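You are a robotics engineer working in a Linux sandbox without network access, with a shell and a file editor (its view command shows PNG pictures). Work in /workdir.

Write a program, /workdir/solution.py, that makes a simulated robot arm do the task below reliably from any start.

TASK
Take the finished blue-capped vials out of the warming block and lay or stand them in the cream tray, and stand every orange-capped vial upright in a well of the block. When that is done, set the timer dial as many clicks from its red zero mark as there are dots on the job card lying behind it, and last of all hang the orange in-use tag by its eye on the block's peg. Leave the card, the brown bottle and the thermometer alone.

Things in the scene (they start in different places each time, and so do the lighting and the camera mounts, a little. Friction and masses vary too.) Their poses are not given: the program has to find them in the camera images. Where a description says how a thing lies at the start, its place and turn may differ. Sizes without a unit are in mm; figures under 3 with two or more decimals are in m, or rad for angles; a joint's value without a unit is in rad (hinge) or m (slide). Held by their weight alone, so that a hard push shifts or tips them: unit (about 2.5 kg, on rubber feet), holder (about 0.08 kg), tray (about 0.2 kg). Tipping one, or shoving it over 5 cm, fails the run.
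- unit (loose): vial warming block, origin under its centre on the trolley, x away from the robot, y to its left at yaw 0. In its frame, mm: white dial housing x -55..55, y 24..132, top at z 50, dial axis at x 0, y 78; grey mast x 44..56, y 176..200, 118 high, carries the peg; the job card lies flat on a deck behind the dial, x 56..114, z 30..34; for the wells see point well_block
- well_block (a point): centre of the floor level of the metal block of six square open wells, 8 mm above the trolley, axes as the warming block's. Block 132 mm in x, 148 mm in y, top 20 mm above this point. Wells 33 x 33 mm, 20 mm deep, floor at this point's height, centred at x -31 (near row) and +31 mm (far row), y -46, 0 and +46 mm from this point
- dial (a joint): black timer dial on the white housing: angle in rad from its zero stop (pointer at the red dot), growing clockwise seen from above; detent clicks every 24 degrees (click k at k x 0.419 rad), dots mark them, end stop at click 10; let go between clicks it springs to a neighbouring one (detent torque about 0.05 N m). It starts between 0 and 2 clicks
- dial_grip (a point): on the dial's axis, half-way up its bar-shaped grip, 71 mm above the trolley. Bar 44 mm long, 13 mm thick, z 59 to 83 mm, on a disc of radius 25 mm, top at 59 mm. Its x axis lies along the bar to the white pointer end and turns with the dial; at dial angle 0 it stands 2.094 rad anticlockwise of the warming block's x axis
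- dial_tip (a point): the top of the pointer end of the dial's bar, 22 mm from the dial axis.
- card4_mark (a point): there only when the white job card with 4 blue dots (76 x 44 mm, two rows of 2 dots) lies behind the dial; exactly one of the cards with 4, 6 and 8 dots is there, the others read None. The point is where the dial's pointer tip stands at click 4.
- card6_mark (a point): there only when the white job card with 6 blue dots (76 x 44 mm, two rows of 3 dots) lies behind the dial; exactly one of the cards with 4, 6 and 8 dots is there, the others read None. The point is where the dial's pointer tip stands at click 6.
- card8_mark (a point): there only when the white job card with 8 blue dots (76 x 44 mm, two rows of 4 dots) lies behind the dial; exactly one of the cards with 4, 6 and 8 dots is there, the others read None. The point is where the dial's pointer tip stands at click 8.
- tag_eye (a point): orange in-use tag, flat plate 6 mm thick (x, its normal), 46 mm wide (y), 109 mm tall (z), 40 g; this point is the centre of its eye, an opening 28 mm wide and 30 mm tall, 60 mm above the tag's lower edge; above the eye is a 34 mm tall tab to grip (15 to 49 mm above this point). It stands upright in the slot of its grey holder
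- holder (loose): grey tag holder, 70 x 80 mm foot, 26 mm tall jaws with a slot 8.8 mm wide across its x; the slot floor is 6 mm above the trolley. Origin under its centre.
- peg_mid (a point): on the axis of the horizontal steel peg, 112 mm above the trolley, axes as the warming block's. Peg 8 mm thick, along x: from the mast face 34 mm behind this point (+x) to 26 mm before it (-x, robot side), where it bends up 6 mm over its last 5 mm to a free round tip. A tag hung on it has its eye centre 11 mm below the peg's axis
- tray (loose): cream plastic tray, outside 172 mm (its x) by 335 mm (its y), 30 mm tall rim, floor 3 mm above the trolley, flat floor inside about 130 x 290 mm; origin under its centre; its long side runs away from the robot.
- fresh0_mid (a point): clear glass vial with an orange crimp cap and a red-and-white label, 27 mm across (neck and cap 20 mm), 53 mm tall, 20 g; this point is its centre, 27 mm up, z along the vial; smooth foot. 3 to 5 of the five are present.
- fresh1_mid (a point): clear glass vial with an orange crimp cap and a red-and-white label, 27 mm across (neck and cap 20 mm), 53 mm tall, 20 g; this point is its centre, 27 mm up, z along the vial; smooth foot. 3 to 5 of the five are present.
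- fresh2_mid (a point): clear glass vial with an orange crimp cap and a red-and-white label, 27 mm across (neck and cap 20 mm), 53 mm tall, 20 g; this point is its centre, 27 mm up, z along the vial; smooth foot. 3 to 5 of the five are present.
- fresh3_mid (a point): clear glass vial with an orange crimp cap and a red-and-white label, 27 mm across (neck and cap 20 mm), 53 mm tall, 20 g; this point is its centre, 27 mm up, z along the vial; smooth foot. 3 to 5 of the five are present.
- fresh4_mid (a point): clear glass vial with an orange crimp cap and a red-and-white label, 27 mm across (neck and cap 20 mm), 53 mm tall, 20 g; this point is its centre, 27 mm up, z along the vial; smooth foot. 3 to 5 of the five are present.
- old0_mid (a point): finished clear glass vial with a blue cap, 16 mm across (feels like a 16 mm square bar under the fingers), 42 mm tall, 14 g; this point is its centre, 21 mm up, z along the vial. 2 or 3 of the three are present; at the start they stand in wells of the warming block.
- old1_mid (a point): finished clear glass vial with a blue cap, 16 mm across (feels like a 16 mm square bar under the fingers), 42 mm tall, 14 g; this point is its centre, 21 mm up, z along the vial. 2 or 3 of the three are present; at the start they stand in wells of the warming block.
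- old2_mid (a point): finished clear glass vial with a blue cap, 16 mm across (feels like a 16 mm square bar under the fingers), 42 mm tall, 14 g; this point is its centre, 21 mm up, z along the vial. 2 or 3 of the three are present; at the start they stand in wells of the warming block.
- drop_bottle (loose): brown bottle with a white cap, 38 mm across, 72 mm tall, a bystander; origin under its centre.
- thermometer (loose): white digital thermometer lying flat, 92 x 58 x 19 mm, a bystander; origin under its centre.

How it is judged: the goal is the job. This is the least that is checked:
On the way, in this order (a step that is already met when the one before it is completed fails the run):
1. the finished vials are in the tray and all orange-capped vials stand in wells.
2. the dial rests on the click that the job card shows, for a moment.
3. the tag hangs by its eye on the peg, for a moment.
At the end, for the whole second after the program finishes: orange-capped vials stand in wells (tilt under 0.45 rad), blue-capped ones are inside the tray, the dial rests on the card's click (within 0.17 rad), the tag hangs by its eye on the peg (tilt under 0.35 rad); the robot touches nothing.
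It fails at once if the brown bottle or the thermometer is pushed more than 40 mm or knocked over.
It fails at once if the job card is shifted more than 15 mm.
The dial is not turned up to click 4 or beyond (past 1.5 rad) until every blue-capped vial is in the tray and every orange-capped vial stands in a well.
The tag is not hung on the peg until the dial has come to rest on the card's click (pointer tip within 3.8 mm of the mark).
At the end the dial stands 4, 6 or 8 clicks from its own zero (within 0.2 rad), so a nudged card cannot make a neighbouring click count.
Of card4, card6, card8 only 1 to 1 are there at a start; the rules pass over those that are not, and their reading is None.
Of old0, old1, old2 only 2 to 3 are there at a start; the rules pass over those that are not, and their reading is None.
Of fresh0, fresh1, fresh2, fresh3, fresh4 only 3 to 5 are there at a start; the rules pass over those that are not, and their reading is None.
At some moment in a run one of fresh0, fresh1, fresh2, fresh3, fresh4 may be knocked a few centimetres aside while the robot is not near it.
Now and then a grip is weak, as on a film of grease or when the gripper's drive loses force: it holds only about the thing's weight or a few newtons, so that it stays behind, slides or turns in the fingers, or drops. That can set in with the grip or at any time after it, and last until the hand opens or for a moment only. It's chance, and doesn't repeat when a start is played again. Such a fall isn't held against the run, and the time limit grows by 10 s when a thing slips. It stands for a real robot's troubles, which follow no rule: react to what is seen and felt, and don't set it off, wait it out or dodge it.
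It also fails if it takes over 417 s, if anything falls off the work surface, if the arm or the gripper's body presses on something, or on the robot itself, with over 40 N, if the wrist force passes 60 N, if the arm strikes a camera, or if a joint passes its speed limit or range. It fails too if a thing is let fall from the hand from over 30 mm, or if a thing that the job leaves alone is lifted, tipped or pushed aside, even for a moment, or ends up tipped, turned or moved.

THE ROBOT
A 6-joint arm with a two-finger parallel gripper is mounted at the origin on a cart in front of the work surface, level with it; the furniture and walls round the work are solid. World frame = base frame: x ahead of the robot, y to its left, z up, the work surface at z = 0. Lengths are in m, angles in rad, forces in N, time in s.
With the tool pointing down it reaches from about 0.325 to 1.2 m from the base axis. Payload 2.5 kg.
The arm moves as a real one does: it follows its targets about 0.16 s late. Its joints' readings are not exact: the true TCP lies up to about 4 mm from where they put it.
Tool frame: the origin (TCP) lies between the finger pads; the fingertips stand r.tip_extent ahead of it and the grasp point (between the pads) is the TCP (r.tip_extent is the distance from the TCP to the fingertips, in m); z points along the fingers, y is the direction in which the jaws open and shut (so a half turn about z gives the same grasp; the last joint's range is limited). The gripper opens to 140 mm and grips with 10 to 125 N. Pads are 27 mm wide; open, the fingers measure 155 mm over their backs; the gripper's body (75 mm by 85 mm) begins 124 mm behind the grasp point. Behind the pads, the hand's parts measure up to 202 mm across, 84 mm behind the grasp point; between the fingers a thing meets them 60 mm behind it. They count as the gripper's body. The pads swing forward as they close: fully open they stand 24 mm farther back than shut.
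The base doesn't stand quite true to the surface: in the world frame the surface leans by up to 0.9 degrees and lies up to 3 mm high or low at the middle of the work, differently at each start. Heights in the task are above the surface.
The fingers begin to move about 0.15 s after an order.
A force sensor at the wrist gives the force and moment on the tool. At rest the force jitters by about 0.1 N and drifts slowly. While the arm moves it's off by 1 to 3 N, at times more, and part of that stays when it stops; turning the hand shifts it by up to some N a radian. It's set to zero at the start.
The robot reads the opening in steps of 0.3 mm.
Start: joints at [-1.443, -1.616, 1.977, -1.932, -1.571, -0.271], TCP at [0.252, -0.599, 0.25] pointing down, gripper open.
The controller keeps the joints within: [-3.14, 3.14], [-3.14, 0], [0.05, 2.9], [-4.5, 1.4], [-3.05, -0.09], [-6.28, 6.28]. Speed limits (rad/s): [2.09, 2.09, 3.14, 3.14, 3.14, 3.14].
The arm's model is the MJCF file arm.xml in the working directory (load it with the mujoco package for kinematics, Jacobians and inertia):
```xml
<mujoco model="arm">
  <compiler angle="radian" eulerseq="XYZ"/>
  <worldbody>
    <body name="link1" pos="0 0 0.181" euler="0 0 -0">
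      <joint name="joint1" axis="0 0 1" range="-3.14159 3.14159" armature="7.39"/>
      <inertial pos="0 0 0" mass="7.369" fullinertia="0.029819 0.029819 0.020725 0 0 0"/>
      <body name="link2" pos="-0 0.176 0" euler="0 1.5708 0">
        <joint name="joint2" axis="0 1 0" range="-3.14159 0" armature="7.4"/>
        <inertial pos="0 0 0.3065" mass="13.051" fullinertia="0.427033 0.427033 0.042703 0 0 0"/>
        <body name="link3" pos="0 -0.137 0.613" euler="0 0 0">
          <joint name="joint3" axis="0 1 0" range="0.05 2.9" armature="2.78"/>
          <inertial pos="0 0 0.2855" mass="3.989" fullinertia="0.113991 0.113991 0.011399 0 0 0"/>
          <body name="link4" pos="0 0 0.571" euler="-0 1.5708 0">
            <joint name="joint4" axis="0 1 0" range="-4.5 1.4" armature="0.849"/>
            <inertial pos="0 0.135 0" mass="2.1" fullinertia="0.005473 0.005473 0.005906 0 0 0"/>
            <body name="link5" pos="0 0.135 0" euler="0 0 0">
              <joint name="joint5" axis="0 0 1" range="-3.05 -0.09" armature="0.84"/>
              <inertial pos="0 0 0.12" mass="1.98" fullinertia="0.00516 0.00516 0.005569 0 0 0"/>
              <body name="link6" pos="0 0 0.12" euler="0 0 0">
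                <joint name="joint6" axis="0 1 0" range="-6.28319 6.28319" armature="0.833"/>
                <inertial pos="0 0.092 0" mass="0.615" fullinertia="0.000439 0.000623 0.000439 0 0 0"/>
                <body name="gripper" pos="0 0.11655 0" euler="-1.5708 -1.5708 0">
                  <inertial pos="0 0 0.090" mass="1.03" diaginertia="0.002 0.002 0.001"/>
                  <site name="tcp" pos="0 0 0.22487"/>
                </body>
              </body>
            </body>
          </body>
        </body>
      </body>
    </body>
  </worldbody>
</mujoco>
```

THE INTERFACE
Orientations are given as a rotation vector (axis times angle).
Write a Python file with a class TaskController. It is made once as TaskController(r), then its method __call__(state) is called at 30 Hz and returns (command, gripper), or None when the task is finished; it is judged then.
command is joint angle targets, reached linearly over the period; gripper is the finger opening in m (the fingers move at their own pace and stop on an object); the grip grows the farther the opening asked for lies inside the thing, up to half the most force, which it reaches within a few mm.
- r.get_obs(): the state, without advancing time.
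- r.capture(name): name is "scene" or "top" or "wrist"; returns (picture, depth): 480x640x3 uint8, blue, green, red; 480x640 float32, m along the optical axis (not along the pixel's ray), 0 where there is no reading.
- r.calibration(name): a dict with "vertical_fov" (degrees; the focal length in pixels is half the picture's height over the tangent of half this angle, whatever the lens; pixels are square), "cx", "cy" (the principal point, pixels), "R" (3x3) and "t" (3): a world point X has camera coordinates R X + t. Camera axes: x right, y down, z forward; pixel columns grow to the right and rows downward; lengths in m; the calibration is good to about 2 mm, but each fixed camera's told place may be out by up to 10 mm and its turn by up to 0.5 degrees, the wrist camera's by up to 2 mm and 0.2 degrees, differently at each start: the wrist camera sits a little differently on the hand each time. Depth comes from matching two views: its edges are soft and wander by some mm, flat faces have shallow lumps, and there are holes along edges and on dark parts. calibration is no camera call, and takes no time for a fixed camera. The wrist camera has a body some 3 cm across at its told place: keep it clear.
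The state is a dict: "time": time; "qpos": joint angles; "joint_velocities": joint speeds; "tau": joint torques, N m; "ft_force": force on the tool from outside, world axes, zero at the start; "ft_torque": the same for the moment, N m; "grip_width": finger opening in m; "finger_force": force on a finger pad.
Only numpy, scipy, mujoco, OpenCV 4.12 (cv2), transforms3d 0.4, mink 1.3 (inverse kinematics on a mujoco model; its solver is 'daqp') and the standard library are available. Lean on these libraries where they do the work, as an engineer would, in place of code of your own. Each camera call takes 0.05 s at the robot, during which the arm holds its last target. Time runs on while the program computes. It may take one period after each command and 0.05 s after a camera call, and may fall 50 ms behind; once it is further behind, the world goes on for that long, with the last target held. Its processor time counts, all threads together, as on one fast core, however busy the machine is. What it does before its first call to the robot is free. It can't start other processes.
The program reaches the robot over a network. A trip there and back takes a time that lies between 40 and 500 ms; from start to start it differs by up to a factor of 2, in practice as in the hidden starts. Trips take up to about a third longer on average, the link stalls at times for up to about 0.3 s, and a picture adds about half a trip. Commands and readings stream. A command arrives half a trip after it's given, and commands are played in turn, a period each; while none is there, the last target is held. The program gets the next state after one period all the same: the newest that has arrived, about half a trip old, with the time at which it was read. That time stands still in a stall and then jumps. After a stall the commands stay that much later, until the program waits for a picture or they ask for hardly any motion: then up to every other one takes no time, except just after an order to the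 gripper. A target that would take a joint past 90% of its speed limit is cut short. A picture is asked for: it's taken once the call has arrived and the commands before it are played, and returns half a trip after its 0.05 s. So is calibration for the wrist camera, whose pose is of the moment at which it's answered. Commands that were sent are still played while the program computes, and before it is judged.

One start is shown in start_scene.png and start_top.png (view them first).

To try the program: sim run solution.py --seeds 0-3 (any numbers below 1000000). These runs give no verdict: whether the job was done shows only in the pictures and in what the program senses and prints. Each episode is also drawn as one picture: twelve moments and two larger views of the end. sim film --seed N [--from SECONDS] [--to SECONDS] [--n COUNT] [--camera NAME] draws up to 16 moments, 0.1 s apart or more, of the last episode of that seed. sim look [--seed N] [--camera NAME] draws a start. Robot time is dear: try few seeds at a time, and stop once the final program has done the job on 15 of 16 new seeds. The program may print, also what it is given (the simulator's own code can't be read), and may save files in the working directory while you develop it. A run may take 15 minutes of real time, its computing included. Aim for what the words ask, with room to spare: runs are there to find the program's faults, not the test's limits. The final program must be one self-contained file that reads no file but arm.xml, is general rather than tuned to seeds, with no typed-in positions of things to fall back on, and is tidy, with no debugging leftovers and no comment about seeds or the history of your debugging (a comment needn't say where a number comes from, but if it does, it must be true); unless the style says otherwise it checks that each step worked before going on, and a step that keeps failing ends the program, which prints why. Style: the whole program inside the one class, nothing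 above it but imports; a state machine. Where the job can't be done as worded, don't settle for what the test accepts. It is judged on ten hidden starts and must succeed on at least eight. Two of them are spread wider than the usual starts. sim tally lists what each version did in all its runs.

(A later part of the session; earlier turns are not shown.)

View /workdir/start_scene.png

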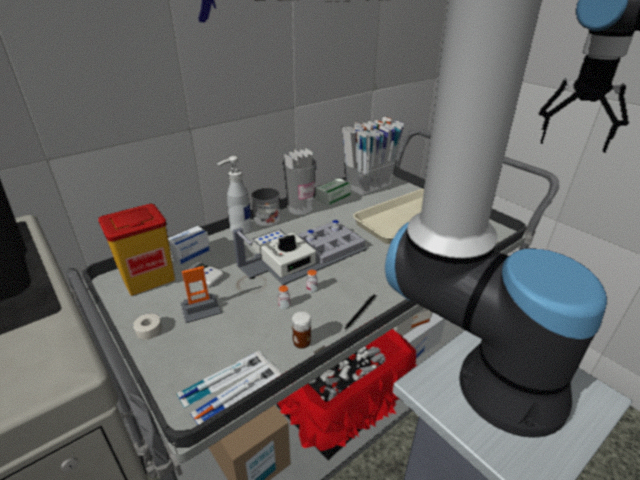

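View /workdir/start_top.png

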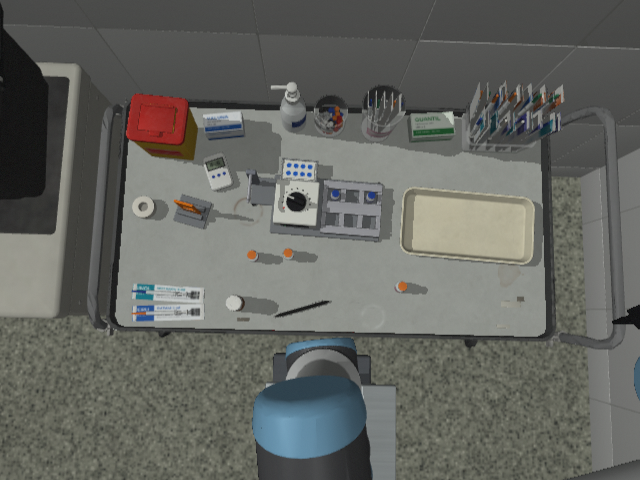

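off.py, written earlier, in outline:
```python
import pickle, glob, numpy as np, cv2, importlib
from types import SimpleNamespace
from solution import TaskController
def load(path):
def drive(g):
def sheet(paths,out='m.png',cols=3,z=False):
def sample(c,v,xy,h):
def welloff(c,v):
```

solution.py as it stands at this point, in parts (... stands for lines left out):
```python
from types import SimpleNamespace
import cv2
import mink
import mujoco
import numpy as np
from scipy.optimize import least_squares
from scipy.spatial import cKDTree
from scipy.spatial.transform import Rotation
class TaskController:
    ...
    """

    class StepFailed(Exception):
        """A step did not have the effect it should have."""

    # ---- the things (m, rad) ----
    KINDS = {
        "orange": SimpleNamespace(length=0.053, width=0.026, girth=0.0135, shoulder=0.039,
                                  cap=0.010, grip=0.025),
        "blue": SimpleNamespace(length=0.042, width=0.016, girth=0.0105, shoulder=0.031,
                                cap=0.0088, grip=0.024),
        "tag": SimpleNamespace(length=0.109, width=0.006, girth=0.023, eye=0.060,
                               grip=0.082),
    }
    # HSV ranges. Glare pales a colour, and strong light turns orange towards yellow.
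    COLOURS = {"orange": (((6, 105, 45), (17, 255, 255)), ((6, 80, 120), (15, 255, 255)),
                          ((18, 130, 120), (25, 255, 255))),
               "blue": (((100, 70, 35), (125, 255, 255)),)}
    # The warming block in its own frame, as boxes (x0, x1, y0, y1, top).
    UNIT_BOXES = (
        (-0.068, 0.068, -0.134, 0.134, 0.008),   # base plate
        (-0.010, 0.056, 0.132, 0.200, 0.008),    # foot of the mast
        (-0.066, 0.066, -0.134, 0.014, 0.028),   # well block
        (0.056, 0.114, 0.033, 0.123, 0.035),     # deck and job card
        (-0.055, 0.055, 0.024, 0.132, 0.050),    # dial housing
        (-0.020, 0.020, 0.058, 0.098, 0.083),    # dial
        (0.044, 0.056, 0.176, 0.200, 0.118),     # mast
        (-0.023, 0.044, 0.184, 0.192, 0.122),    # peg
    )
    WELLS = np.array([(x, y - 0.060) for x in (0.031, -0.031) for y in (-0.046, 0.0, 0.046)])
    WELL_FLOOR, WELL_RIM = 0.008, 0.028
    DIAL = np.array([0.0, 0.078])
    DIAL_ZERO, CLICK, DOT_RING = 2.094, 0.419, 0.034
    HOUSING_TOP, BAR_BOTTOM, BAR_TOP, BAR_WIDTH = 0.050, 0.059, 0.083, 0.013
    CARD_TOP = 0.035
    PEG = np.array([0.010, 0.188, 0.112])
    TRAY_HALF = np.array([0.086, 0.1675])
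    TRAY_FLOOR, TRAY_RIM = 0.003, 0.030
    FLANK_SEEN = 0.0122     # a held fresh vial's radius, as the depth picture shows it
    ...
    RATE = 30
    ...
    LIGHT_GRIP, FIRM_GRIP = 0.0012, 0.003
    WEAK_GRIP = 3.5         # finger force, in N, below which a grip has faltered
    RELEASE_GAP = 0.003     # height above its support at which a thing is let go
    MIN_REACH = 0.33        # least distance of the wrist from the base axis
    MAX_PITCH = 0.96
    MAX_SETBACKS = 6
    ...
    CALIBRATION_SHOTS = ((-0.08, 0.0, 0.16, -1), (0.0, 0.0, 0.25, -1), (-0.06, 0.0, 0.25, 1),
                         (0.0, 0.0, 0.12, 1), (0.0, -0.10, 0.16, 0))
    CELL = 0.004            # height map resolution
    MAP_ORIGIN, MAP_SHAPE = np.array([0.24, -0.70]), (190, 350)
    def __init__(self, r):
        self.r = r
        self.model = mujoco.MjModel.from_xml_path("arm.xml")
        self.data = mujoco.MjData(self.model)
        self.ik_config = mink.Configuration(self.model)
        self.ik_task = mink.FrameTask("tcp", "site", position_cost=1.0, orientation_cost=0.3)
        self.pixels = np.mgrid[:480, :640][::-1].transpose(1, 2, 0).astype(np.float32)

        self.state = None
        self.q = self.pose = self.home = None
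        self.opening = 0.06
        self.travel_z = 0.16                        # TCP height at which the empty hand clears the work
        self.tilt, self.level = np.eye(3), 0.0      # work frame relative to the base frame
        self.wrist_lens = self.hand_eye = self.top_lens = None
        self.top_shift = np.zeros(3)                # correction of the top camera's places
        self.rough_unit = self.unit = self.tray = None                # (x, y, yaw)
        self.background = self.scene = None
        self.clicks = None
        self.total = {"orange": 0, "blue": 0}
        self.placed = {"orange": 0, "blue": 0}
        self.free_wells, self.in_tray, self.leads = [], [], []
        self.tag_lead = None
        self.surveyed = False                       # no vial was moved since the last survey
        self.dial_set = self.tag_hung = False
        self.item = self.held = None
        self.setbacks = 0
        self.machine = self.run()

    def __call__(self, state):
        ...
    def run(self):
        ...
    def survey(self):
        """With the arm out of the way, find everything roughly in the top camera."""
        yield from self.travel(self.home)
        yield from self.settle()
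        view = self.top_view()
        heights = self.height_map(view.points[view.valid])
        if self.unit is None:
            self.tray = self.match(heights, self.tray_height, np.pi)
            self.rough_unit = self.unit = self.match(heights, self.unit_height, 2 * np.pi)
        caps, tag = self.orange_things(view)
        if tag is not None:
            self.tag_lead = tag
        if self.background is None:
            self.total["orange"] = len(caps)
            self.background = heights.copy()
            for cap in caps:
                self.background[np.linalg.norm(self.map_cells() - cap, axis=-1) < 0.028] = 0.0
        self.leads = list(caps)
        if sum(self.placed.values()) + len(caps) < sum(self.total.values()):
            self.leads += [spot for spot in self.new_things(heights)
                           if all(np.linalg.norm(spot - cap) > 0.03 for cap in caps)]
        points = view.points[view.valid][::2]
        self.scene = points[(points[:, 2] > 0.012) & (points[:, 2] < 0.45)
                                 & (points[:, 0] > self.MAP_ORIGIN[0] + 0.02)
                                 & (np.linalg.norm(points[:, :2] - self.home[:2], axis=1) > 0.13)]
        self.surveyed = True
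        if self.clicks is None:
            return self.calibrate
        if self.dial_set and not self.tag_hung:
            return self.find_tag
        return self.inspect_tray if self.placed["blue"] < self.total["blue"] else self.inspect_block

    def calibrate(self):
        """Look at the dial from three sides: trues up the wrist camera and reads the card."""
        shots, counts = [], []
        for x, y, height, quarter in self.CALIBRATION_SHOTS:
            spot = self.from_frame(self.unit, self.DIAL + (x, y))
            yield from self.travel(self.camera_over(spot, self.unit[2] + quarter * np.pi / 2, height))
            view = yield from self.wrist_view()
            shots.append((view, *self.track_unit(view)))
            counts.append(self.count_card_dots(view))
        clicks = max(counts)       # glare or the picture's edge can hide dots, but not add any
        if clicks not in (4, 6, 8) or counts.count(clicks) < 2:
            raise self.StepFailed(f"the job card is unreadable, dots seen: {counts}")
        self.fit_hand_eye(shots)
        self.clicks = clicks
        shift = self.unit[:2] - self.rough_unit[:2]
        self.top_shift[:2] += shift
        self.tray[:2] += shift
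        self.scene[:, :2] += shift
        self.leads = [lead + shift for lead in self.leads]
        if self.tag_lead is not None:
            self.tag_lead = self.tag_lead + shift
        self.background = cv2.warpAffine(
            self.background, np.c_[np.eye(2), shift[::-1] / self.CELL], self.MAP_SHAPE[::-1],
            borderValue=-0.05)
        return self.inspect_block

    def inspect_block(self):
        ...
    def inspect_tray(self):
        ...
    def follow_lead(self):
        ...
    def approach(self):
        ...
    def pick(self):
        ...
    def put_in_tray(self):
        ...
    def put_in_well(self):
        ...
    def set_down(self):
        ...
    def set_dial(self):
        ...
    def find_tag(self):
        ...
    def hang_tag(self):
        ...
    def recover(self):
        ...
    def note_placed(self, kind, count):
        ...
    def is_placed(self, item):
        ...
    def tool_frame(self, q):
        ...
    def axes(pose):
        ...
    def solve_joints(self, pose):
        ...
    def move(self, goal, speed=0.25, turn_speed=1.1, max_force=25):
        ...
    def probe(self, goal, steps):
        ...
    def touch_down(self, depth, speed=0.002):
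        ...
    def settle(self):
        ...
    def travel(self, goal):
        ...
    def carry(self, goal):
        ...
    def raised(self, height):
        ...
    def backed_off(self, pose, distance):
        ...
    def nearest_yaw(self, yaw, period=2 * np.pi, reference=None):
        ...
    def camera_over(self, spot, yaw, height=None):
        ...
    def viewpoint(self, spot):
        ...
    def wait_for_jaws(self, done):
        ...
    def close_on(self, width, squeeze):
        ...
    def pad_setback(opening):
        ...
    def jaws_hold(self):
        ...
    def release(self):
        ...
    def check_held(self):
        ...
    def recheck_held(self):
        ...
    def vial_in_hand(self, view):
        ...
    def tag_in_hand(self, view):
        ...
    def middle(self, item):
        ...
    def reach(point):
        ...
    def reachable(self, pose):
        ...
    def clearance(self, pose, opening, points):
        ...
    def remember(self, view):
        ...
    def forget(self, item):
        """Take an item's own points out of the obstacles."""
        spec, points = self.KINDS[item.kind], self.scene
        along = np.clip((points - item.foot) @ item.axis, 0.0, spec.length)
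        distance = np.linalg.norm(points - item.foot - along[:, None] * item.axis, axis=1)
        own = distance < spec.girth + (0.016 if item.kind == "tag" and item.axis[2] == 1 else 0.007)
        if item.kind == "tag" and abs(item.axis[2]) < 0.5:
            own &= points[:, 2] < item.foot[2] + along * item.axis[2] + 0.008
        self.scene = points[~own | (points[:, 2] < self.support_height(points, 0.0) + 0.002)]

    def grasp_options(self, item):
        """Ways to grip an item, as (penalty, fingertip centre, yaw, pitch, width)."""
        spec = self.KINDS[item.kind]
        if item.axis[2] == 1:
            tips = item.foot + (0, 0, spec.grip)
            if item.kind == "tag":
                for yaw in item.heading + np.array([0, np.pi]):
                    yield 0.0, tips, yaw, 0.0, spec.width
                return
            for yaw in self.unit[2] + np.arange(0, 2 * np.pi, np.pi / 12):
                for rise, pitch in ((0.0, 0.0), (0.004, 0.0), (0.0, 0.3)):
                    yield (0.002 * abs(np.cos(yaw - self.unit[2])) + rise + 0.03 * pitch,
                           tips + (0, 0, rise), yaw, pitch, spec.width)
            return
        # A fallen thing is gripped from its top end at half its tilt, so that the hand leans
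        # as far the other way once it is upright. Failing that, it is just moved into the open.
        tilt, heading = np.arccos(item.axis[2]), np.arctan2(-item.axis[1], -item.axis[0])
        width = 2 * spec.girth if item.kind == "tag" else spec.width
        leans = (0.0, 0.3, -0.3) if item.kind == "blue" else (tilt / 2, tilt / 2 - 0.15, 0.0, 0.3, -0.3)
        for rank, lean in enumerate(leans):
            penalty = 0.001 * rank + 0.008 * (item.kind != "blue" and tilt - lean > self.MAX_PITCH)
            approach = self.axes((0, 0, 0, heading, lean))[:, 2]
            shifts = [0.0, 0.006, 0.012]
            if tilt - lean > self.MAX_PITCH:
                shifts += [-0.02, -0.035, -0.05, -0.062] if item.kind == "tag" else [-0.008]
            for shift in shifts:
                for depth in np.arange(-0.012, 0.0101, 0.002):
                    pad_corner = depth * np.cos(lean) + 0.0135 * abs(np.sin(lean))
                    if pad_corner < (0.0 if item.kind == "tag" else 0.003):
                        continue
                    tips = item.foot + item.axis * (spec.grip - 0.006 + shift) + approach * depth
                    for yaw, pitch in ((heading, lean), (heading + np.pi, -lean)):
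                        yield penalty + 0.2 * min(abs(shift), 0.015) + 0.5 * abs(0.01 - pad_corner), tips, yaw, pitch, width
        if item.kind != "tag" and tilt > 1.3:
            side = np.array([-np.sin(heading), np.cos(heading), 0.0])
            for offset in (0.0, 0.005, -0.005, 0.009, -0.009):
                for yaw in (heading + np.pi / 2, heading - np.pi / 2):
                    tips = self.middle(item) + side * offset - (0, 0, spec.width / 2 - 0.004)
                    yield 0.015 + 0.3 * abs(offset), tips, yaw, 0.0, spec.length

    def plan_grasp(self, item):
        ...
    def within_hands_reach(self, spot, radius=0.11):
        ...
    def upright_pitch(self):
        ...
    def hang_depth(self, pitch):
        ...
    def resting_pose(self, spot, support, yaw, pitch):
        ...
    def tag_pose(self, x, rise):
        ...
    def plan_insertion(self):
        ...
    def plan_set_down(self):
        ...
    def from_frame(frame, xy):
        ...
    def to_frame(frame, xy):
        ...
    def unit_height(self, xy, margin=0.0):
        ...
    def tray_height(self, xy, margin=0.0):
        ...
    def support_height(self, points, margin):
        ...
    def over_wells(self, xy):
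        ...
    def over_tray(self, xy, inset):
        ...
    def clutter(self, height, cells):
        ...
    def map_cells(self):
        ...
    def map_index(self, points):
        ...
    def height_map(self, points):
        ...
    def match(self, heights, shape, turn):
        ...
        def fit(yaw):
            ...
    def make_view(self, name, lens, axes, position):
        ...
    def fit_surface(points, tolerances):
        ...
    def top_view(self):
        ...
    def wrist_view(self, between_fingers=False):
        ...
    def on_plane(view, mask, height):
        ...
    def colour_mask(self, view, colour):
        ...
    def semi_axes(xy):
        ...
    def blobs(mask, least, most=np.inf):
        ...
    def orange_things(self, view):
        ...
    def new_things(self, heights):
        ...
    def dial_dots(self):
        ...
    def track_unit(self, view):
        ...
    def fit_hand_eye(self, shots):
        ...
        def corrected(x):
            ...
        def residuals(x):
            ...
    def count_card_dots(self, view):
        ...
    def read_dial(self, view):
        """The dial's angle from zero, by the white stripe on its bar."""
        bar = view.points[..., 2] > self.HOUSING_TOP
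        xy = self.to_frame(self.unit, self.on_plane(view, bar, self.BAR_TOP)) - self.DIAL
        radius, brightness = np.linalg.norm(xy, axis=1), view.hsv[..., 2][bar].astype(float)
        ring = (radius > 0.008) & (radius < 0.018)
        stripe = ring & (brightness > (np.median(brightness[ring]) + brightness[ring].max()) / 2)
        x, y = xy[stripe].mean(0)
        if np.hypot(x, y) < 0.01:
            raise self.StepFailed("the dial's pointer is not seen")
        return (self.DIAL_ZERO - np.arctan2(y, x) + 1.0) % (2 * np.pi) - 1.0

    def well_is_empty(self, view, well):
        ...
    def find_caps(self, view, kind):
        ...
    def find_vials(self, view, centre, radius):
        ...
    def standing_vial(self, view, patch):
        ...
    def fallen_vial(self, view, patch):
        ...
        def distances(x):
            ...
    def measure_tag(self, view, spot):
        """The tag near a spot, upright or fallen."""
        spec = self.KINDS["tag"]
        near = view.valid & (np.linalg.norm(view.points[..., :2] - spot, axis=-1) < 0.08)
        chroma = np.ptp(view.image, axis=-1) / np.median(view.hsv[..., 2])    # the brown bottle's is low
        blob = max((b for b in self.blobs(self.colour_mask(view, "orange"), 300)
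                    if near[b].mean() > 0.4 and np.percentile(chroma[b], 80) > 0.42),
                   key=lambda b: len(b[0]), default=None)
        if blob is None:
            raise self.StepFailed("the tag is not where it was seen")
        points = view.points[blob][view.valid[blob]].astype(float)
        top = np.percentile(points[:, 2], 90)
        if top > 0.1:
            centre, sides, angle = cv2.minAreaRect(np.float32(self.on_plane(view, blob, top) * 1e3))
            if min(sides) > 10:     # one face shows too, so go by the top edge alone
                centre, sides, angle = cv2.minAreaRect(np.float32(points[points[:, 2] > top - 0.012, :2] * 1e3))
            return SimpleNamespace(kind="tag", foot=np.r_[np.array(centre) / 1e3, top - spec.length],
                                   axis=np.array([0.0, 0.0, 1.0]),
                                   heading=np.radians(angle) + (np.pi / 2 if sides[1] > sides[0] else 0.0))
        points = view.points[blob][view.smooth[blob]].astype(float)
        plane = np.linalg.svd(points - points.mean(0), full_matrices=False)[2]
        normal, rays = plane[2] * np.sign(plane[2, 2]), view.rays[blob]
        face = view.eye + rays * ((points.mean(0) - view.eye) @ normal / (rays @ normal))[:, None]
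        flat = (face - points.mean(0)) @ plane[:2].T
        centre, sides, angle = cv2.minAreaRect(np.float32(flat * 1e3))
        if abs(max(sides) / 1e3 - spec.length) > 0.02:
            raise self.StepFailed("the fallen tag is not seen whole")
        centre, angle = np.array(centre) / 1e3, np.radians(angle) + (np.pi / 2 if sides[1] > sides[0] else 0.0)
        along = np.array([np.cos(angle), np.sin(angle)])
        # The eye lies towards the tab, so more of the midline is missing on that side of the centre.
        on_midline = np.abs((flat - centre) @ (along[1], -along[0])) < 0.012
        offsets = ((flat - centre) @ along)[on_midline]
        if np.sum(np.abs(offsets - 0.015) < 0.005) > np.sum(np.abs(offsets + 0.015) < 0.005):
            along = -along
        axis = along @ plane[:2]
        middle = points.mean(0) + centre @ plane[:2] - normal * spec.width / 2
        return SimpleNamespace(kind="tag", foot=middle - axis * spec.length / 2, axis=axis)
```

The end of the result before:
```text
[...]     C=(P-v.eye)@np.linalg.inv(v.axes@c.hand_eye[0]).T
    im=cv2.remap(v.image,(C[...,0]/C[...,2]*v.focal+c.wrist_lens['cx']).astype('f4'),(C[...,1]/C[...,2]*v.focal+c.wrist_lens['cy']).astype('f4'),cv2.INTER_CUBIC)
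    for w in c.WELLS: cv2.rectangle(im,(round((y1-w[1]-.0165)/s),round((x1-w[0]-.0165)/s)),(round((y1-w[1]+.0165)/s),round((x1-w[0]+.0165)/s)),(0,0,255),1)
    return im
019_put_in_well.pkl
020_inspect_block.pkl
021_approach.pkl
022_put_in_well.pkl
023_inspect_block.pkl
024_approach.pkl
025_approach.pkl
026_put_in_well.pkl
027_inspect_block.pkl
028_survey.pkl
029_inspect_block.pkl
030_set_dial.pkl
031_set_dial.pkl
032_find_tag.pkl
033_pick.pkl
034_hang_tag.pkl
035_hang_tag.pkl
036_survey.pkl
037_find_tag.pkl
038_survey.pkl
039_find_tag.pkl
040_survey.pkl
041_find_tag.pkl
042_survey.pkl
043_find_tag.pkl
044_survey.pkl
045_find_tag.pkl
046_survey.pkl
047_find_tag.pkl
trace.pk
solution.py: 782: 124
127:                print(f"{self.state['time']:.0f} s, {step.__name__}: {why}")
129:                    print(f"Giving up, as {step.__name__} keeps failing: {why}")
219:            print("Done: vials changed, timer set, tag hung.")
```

```bash
cd /workdir && cat > w.py <<'E'
from off import *
c=load('d/9157/037_find_tag.pkl')
v=drive(c.wrist_view())
it=c.measure_tag(v,c.tag_lead); print(it, c.unit, c.to_frame(c.unit,it.foot[:2]), c.to_frame(c.unit,(it.foot+it.axis*.109)[:2]))
c.forget(it)
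pts=c.within_hands_reach(it.foot[:2])
res=[]
for pen,tips,yaw,pitch,w in c.grasp_options(it):
    pose=c.backed_off(np.r_[tips,c.nearest_yaw(yaw),pitch],.019)
    res.append((round(c.clearance(pose,w+.012,pts),4),round(pen,4),np.round(tips,3),round(pitch,2),c.reachable(pose)))
res.sort(key=lambda r:-r[0])
for r in res[:10]: print(r)
im=ortho(c,v,0.008,-.2,.1,-.05,.3,.0005)
p=c.to_frame(c.unit,c.scene[:,:2])
for (x,y),z in zip(p,c.scene[:,2]):
    cv2.circle(im,(int((.3-y)/.0005),int((.1-x)/.0005)),1,(0,255,0) if z>.012 else (255,0,0))
cv2.imwrite('m.png',np.hstack([cv2.resize(v.image,(800,600)),im[:600]]))
E
python w.py
```

View /workdir/m.png

```text
namespace(kind='tag', foot=array([0.51701502, 0.25580816, 0.00770951]), axis=array([-1.76881679e-01, -9.84231940e-01,  5.99549231e-04])) [ 0.59070168  0.04835131 -0.01650975] [-0.07710153  0.20621208] [-0.09460789  0.09862712]
(np.float64(-0.003), np.float64(0.0199), array([0.513, 0.231, 0.012]), -0.3, np.True_)
(np.float64(-0.003), np.float64(0.0199), array([0.513, 0.231, 0.012]), 0.3, np.True_)
(np.float64(-0.003), np.float64(0.019), array([0.513, 0.231, 0.01 ]), -0.3, np.True_)
(np.float64(-0.003), np.float64(0.019), array([0.513, 0.231, 0.01 ]), 0.3, np.True_)
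(np.float64(-0.003), np.float64(0.018), array([0.512, 0.23 , 0.008]), -0.3, np.True_)
(np.float64(-0.003), np.float64(0.018), array([0.512, 0.23 , 0.008]), 0.3, np.True_)
(np.float64(-0.003), np.float64(0.017), array([0.512, 0.23 , 0.006]), -0.3, np.True_)
(np.float64(-0.003), np.float64(0.017), array([0.512, 0.23 , 0.006]), 0.3, np.True_)
(np.float64(-0.003), np.float64(0.0161), array([0.512, 0.229, 0.004]), -0.3, np.True_)
(np.float64(-0.003), np.float64(0.0161), array([0.512, 0.229, 0.004]), 0.3, np.True_)
```

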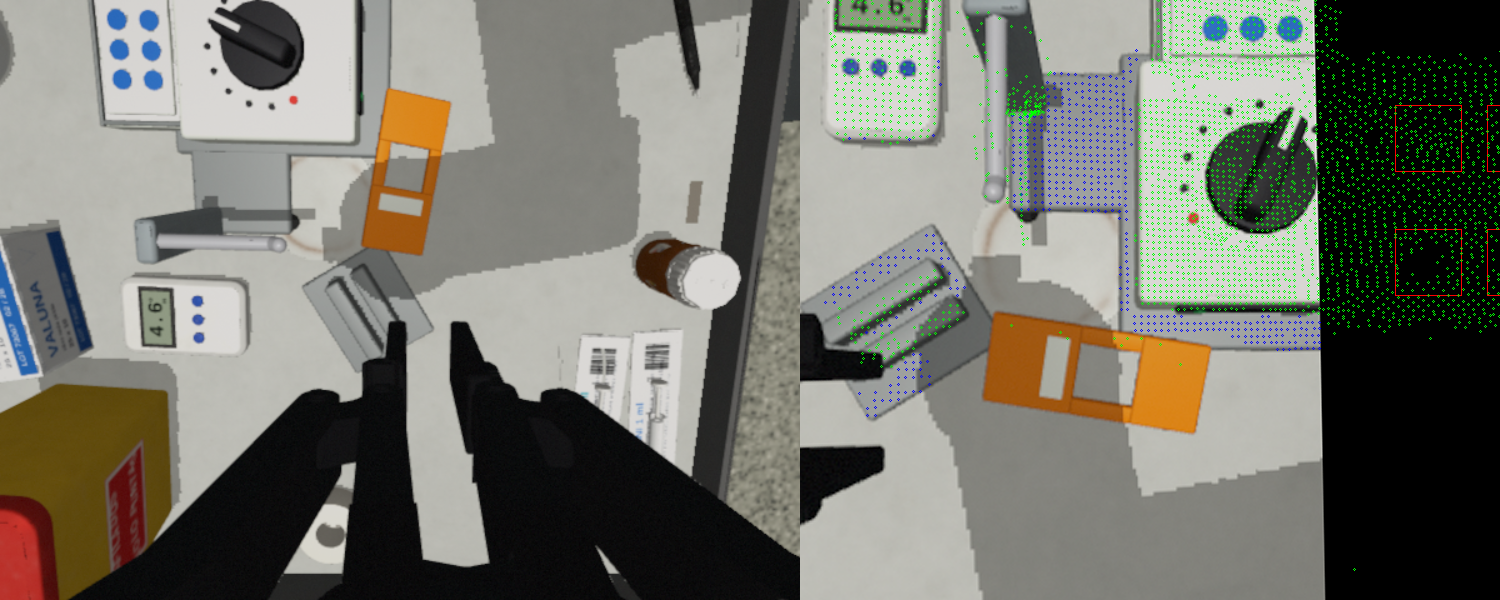

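```bash
cd /workdir && cat >> w.py <<'E'
seen=set()
for pen,tips,yaw,pitch,w in c.grasp_options(it):
    if abs(tips[2]-.006)>.0012: continue
    pose=c.backed_off(np.r_[tips,c.nearest_yaw(yaw),pitch],.019)
    cl=np.array([c.clearance(pose,w+.012,p[None]) for p in pts[np.linalg.norm(pts[:,:2]-tips[:2],axis=1)<.11][::1]]) if (round(tips[1],2),round(pitch,1)) not in seen and np.cos(yaw-1.4)>0 else None
    if cl is None: continue
    seen.add((round(tips[1],2),round(pitch,1)))
    P=pts[np.linalg.norm(pts[:,:2]-tips[:2],axis=1)<.11]; p=P[cl.argmin()]
    print(np.round(c.to_frame(c.unit,tips[:2]),3),round(pitch,2),round(cl.min(),4),(cl<.001).sum(),np.round(c.to_frame(c.unit,p[:2]),3),round(p[2],3))
E
python w.py | tail -n +12
```

```text
[-0.089  0.133] 0.79 -0.0172 182 [-0.052  0.083] 0.05
[-0.091  0.121] 0.79 -0.0156 150 [-0.052  0.077] 0.048
[-0.089  0.132] 0.64 -0.0164 163 [-0.052  0.091] 0.049
[-0.091  0.121] 0.64 -0.0168 144 [-0.052  0.08 ] 0.05
[-0.089  0.131] 0.0 -0.0119 110 [-0.069  0.129] 0.016
[-0.091  0.119] 0.0 -0.0102 137 [-0.072  0.12 ] 0.016
[-0.086  0.151] 0.0 -0.008 33 [-0.069  0.143] 0.016
[-0.084  0.166] 0.0 -0.0107 2 [-0.069  0.166] 0.016
[-0.081  0.181] 0.0 -0.0052 6 [-0.066  0.17 ] 0.017
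[-0.079  0.192] 0.0 -0.009 5 [-0.063  0.194] 0.016
[-0.089  0.132] 0.3 -0.0119 145 [-0.065  0.126] 0.009
[-0.091  0.12 ] 0.3 -0.0105 139 [-0.046  0.091] 0.051
[-0.086  0.152] 0.3 -0.0108 73 [-0.069  0.143] 0.016
[-0.084  0.166] 0.3 -0.0083 24 [-0.069  0.166] 0.016
[-0.081  0.181] 0.3 -0.0085 2 [-0.066  0.17 ] 0.017
[-0.079  0.193] 0.3 -0.0068 1 [-0.063  0.194] 0.016
[-0.089  0.131] -0.3 -0.0125 70 [-0.069  0.129] 0.016
[-0.09   0.125] -0.3 -0.0096 86 [-0.065  0.126] 0.009
[-0.086  0.15 ] -0.3 -0.007 11 [-0.022  0.188] 0.122
[-0.084  0.165] -0.3 -0.0134 6 [-0.069  0.166] 0.016
[-0.081  0.18 ] -0.3 -0.003 7 [-0.02   0.188] 0.122
[-0.079  0.192] -0.3 -0.0116 1 [-0.063  0.194] 0.016
```

```bash
cd /workdir && cat > e.py <<'E'
exec(open('ed.py').read())
rep('''        if item.kind == "tag" and abs(item.axis[2]) < 0.5:
            own &= points[:, 2] < item.foot[2] + along * item.axis[2] + 0.008
''','''        if item.kind == "tag" and item.axis[2] < 1:
            own &= (points - item.foot) @ item.normal < 0.009
''')
rep('''foot=middle - axis * spec.length / 2, axis=axis)''','''foot=middle - axis * spec.length / 2, axis=axis, normal=normal)''')
rep('''    KINDS = {
        "orange": SimpleNamespace(length=0.053, width=0.026, girth=0.0135, shoulder=0.039,
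                                  cap=0.010, grip=0.025),
        "blue": SimpleNamespace(length=0.042, width=0.016, girth=0.0105, shoulder=0.031,
                                cap=0.0088, grip=0.024),
        "tag": SimpleNamespace(length=0.109, width=0.006, girth=0.023, eye=0.060,
                               grip=0.082),
    }
''','''    # width: between the pads; girth: largest half-width; cap: its radius;
    # shoulder, eye and grip (where the fingertips go): heights above the foot.
    KINDS = {
        "orange": SimpleNamespace(length=0.053, width=0.026, girth=0.0135, cap=0.010, shoulder=0.039, grip=0.025),
        "blue": SimpleNamespace(length=0.042, width=0.016, girth=0.0105, cap=0.0088, shoulder=0.031, grip=0.024),
        "tag": SimpleNamespace(length=0.109, width=0.006, girth=0.023, eye=0.060, grip=0.082),
    }
''')
rep('''self.tray = None                # (x, y, yaw)''','''self.tray = None      # each (x, y, yaw)''')
rep('''        self.background = self.scene = None
''','''        self.background = None                      # height map of the start, without the fresh vials
        self.scene = None                           # obstacle points
''')
rep('''                                 & (points[:, 0] > self.MAP_ORIGIN[0] + 0.02)
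                                 & (np''','''                            & (points[:, 0] > self.MAP_ORIGIN[0] + 0.02)
                            & (np''')
rep('''"""Look at the dial from three sides: trues up the wrist camera and reads the card."""''','''"""Look at the dial from several poses, to true up the wrist camera and read the card."""''')
rep('''                    for yaw, pitch in ((heading, lean), (heading + np.pi, -lean)):
                        yield penalty + 0.2 * min(abs(shift), 0.015) + 0.5 * abs(0.01 - pad_corner), tips, yaw, pitch, width
''','''                    misfit = 0.2 * min(abs(shift), 0.015) + 0.5 * abs(0.01 - pad_corner)
                    for yaw, pitch in ((heading, lean), (heading + np.pi, -lean)):
                        yield penalty + misfit, tips, yaw, pitch, width
''')
rep('''        x, y = xy[stripe].mean(0)
''','''        x, y = xy[stripe].sum(0) / max(stripe.sum(), 1)
''')
save()
E
python e.py; cat > w.py <<'E'
from off import *
c=load('d/9157/037_find_tag.pkl')
v=drive(c.wrist_view())
it=c.measure_tag(v,c.tag_lead); c.forget(it); g=c.plan_grasp(it); print(g, c.to_frame(c.unit,g.pose[:2]))
E
python w.py; sim tally | tail -20
```

```text
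namespace(score=np.float64(-0.005900741902058155), pose=array([ 0.51354551,  0.23650256,  0.0258693 , -1.74861362, -0.3       ]), opening=0.068, width=0.046) [-0.08025185  0.18685184]
versions 1-1: 1 runs
version 2, probe1.py: 1 runs, on seeds 0; peak wrist force 3 N, highest fall 0 mm, largest shift of a thing to be left alone 0 mm
version 3, dev.py: 1 runs, on seeds 0; peak wrist force 3 N, highest fall 0 mm, largest shift of a thing to be left alone 0 mm
version 4, dev.py: 1 runs, on seeds 0; peak wrist force 6 N, highest fall 0 mm, largest shift of a thing to be left alone 0 mm
version 5, dev.py: 1 runs, on seeds 1; peak wrist force 8 N, highest fall 0 mm, largest shift of a thing to be left alone 0 mm
version 6, dev2.py: 1 runs, on seeds 4; peak wrist force 61 N, highest fall 0 mm, largest shift of a thing to be left alone 0 mm
version 7, dev2.py: 1 runs, on seeds 6; peak wrist force 8 N, highest fall 0 mm, largest shift of a thing to be left alone 0 mm
version 8, probe2.py: 24 runs, on seeds 100-123; peak wrist force 0 N, highest fall 0 mm, largest shift of a thing to be left alone 0 mm
version 9, dev2.py: 1 runs, on seeds 6; peak wrist force 36 N, highest fall 2 mm, largest shift of a thing to be left alone 0 mm
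version 10, dev.py: 4 runs, on seeds 100-103; peak wrist force 13 N, highest fall 1 mm, largest shift of a thing to be left alone 0 mm
version 11, dev.py: 6 runs, on seeds 104-109; peak wrist force 13 N, highest fall 1 mm, largest shift of a thing to be left alone 1 mm
version 12, dev2.py: 3 runs, on seeds 110-112; peak wrist force 61 N, highest fall 38 mm, largest shift of a thing to be left alone 0 mm
version 13, dev2.py: 3 runs, on seeds 111-113; peak wrist force 34 N, highest fall 43 mm, largest shift of a thing to be left alone 0 mm
The program as it stands hasn't run.
```

```bash
cd /workdir && cp solution.py final_v1.py && sim run solution.py --seeds 200-203 2>&1 | tail -60
```

```text
seed 200: ran (177.47 s, 1.28 s of it while the program computed)
  peaks (forces smoothed over 0.04 s; joint_speed as a share of its limit): {'wrist_N': 11.27, 'joint_speed': 0.69}
  printed:
    Done: vials changed, timer set, tag hung.
seed 201: ran (189.23 s, 1.21 s of it while the program computed)
  peaks (forces smoothed over 0.04 s; joint_speed as a share of its limit): {'wrist_N': 4.86, 'joint_speed': 0.69}
  printed:
    157 s, pick: the thing slipped out of the fingers
    Done: vials changed, timer set, tag hung.
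seed 202: ran (170.64 s, 1.07 s of it while the program computed)
  peaks (forces smoothed over 0.04 s; joint_speed as a share of its limit): {'wrist_N': 11.97, 'joint_speed': 0.69}
  printed:
    Done: vials changed, timer set, tag hung.
seed 203: ran (227.14 s, 1.39 s of it while the program computed)
  peaks (forces smoothed over 0.04 s; joint_speed as a share of its limit): {'wrist_N': 13.05, 'joint_speed': 0.69}
  printed:
    23 s, pick: the thing slipped out of the fingers
    39 s, pick: the thing slipped out of the fingers
    Done: vials changed, timer set, tag hung.
seed 200 drawn, picture: /workdir/pics/film_52_200.png
seed 201 drawn, picture: /workdir/pics/film_52_201.png
seed 202 drawn, picture: /workdir/pics/film_52_202.png
seed 203 drawn, picture: /workdir/pics/film_52_203.png
4 run
```

View /workdir/pics/film_52_200.png

```bash
cd /workdir && cat > ends.py <<'E'
import sys,cv2,glob,numpy as np
cv2.imwrite('m.png',np.vstack([cv2.imread(sorted(glob.glob(f'pics/film_*_{s}.png'))[-1])[675:] for s in sys.argv[1:]]))
E
python ends.py 201 202 203
```

View /workdir/m.png

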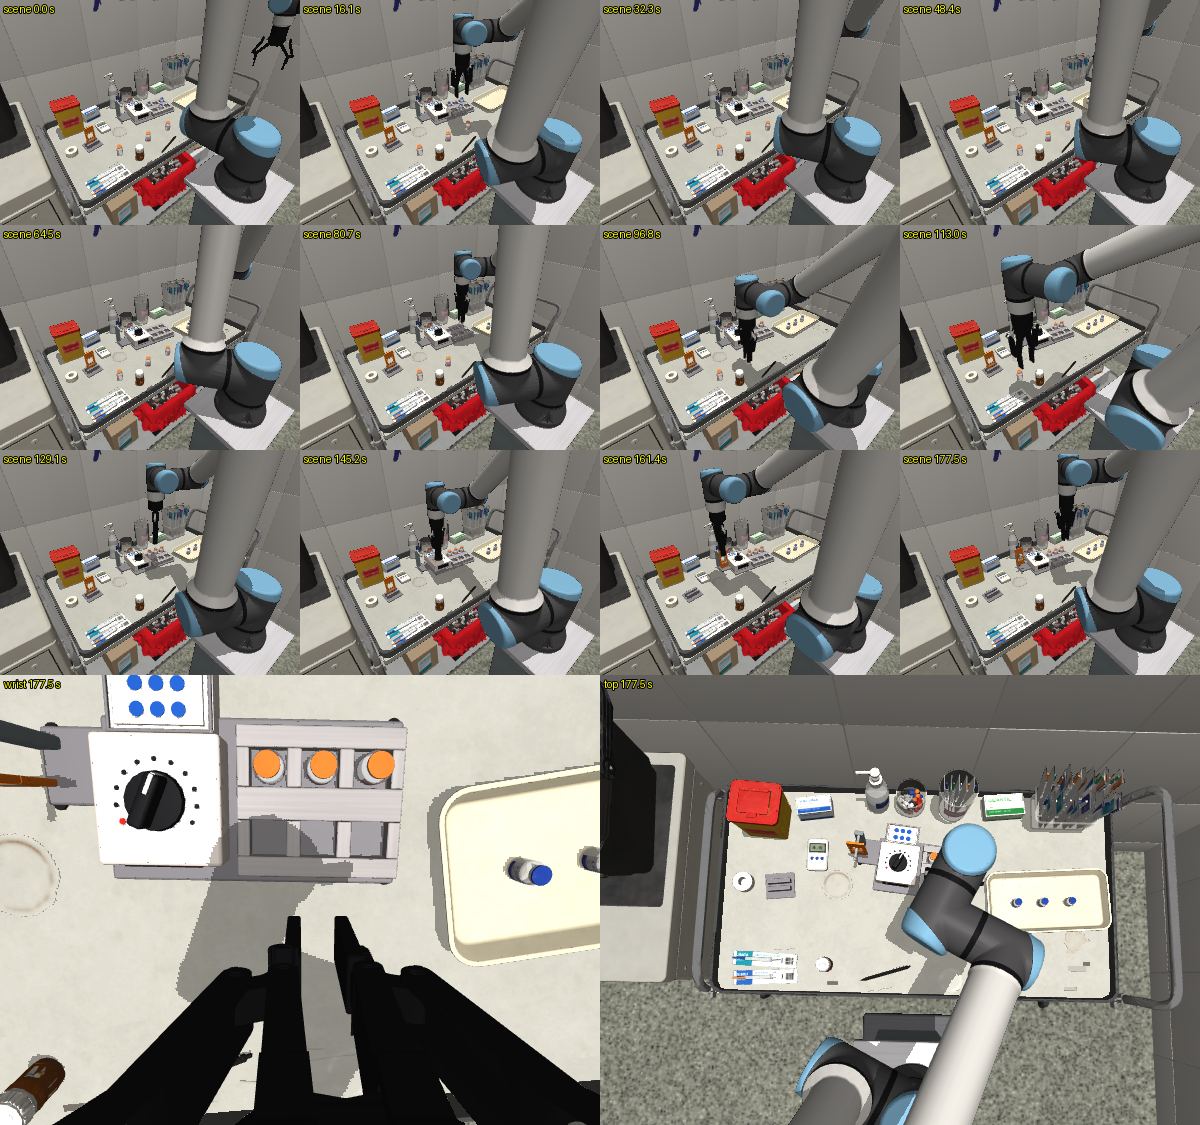

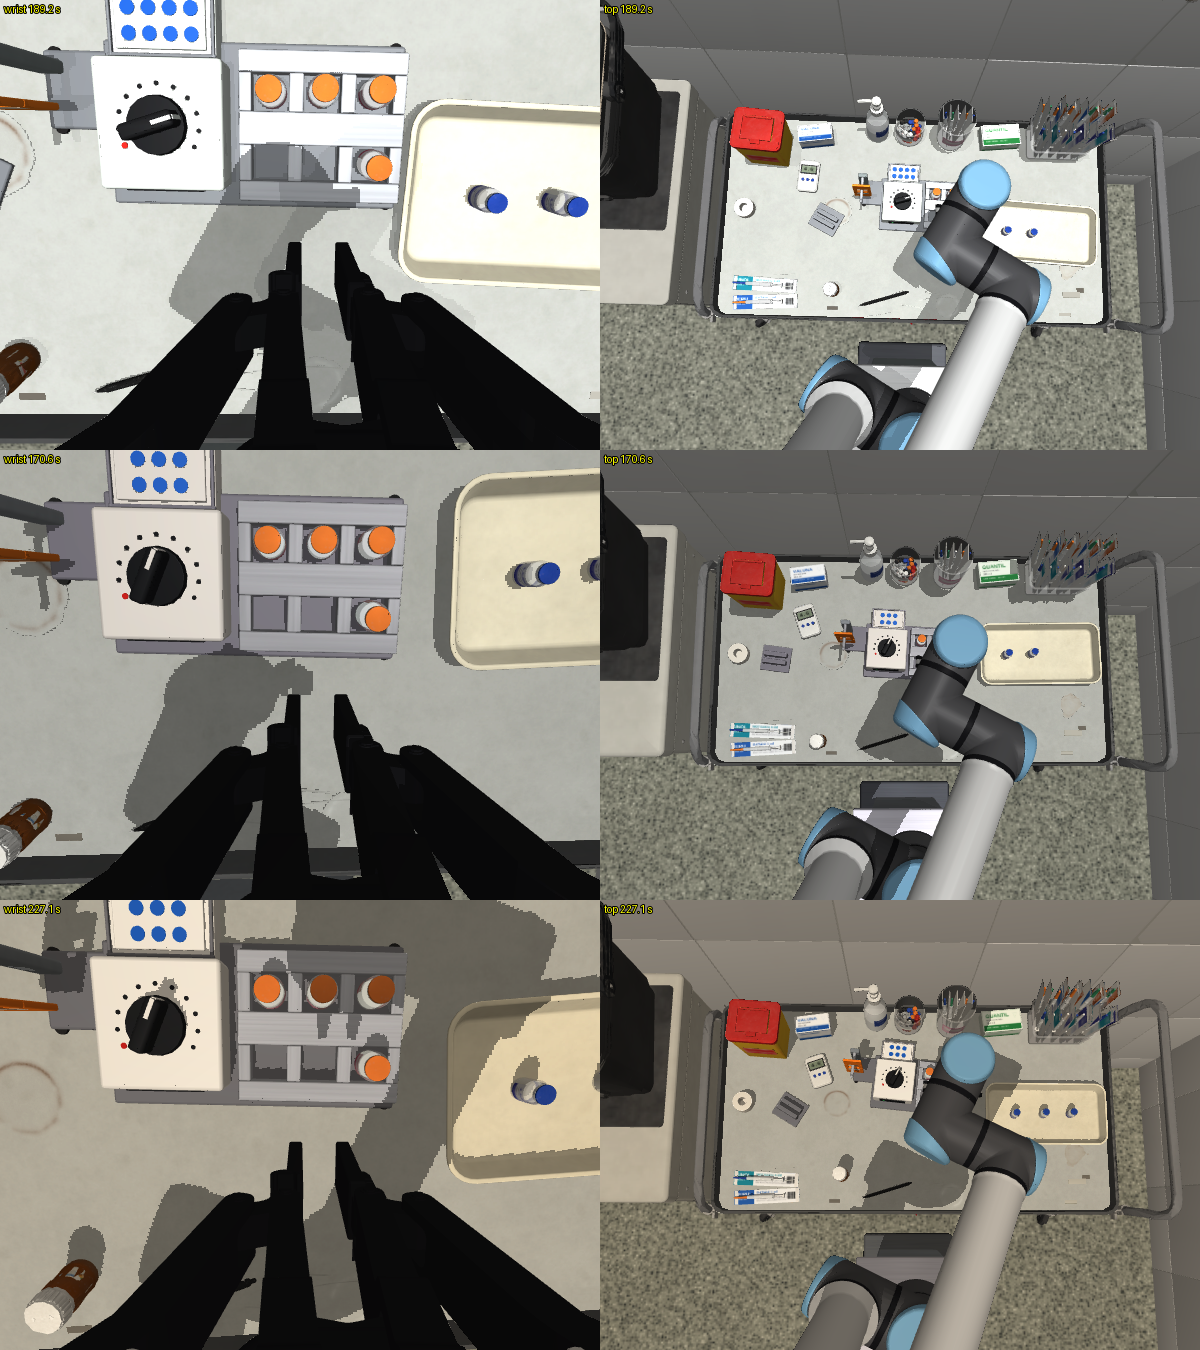

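```bash
cd /workdir && sim run solution.py --seeds 204-207 2>&1 | tail -60; python ends.py 204 205 206 207
```

View /workdir/m.png

```text
seed 204: ran (183.08 s, 1.03 s of it while the program computed)
  peaks (forces smoothed over 0.04 s; joint_speed as a share of its limit): {'wrist_N': 13.67, 'joint_speed': 0.69}
  printed:
    Done: vials changed, timer set, tag hung.
seed 205: ran (177.53 s, 0.94 s of it while the program computed)
  peaks (forces smoothed over 0.04 s; joint_speed as a share of its limit): {'wrist_N': 9.68, 'joint_speed': 0.68}
  printed:
    19 s, inspect_block: the dial's dots do not match
    Done: vials changed, timer set, tag hung.
seed 206: ran (172.14 s, 1.0 s of it while the program computed)
  peaks (forces smoothed over 0.04 s; joint_speed as a share of its limit): {'wrist_N': 4.54, 'joint_speed': 0.69}
  printed:
    Done: vials changed, timer set, tag hung.
seed 207: ran (190.08 s, 0.82 s of it while the program computed)
  peaks (forces smoothed over 0.04 s; joint_speed as a share of its limit): {'wrist_N': 4.62, 'joint_speed': 0.69}
  printed:
    Done: vials changed, timer set, tag hung.
seed 204 drawn, picture: /workdir/pics/film_56_204.png
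seed 205 drawn, picture: /workdir/pics/film_56_205.png
seed 206 drawn, picture: /workdir/pics/film_56_206.png
seed 207 drawn, picture: /workdir/pics/film_56_207.png
4 run
```

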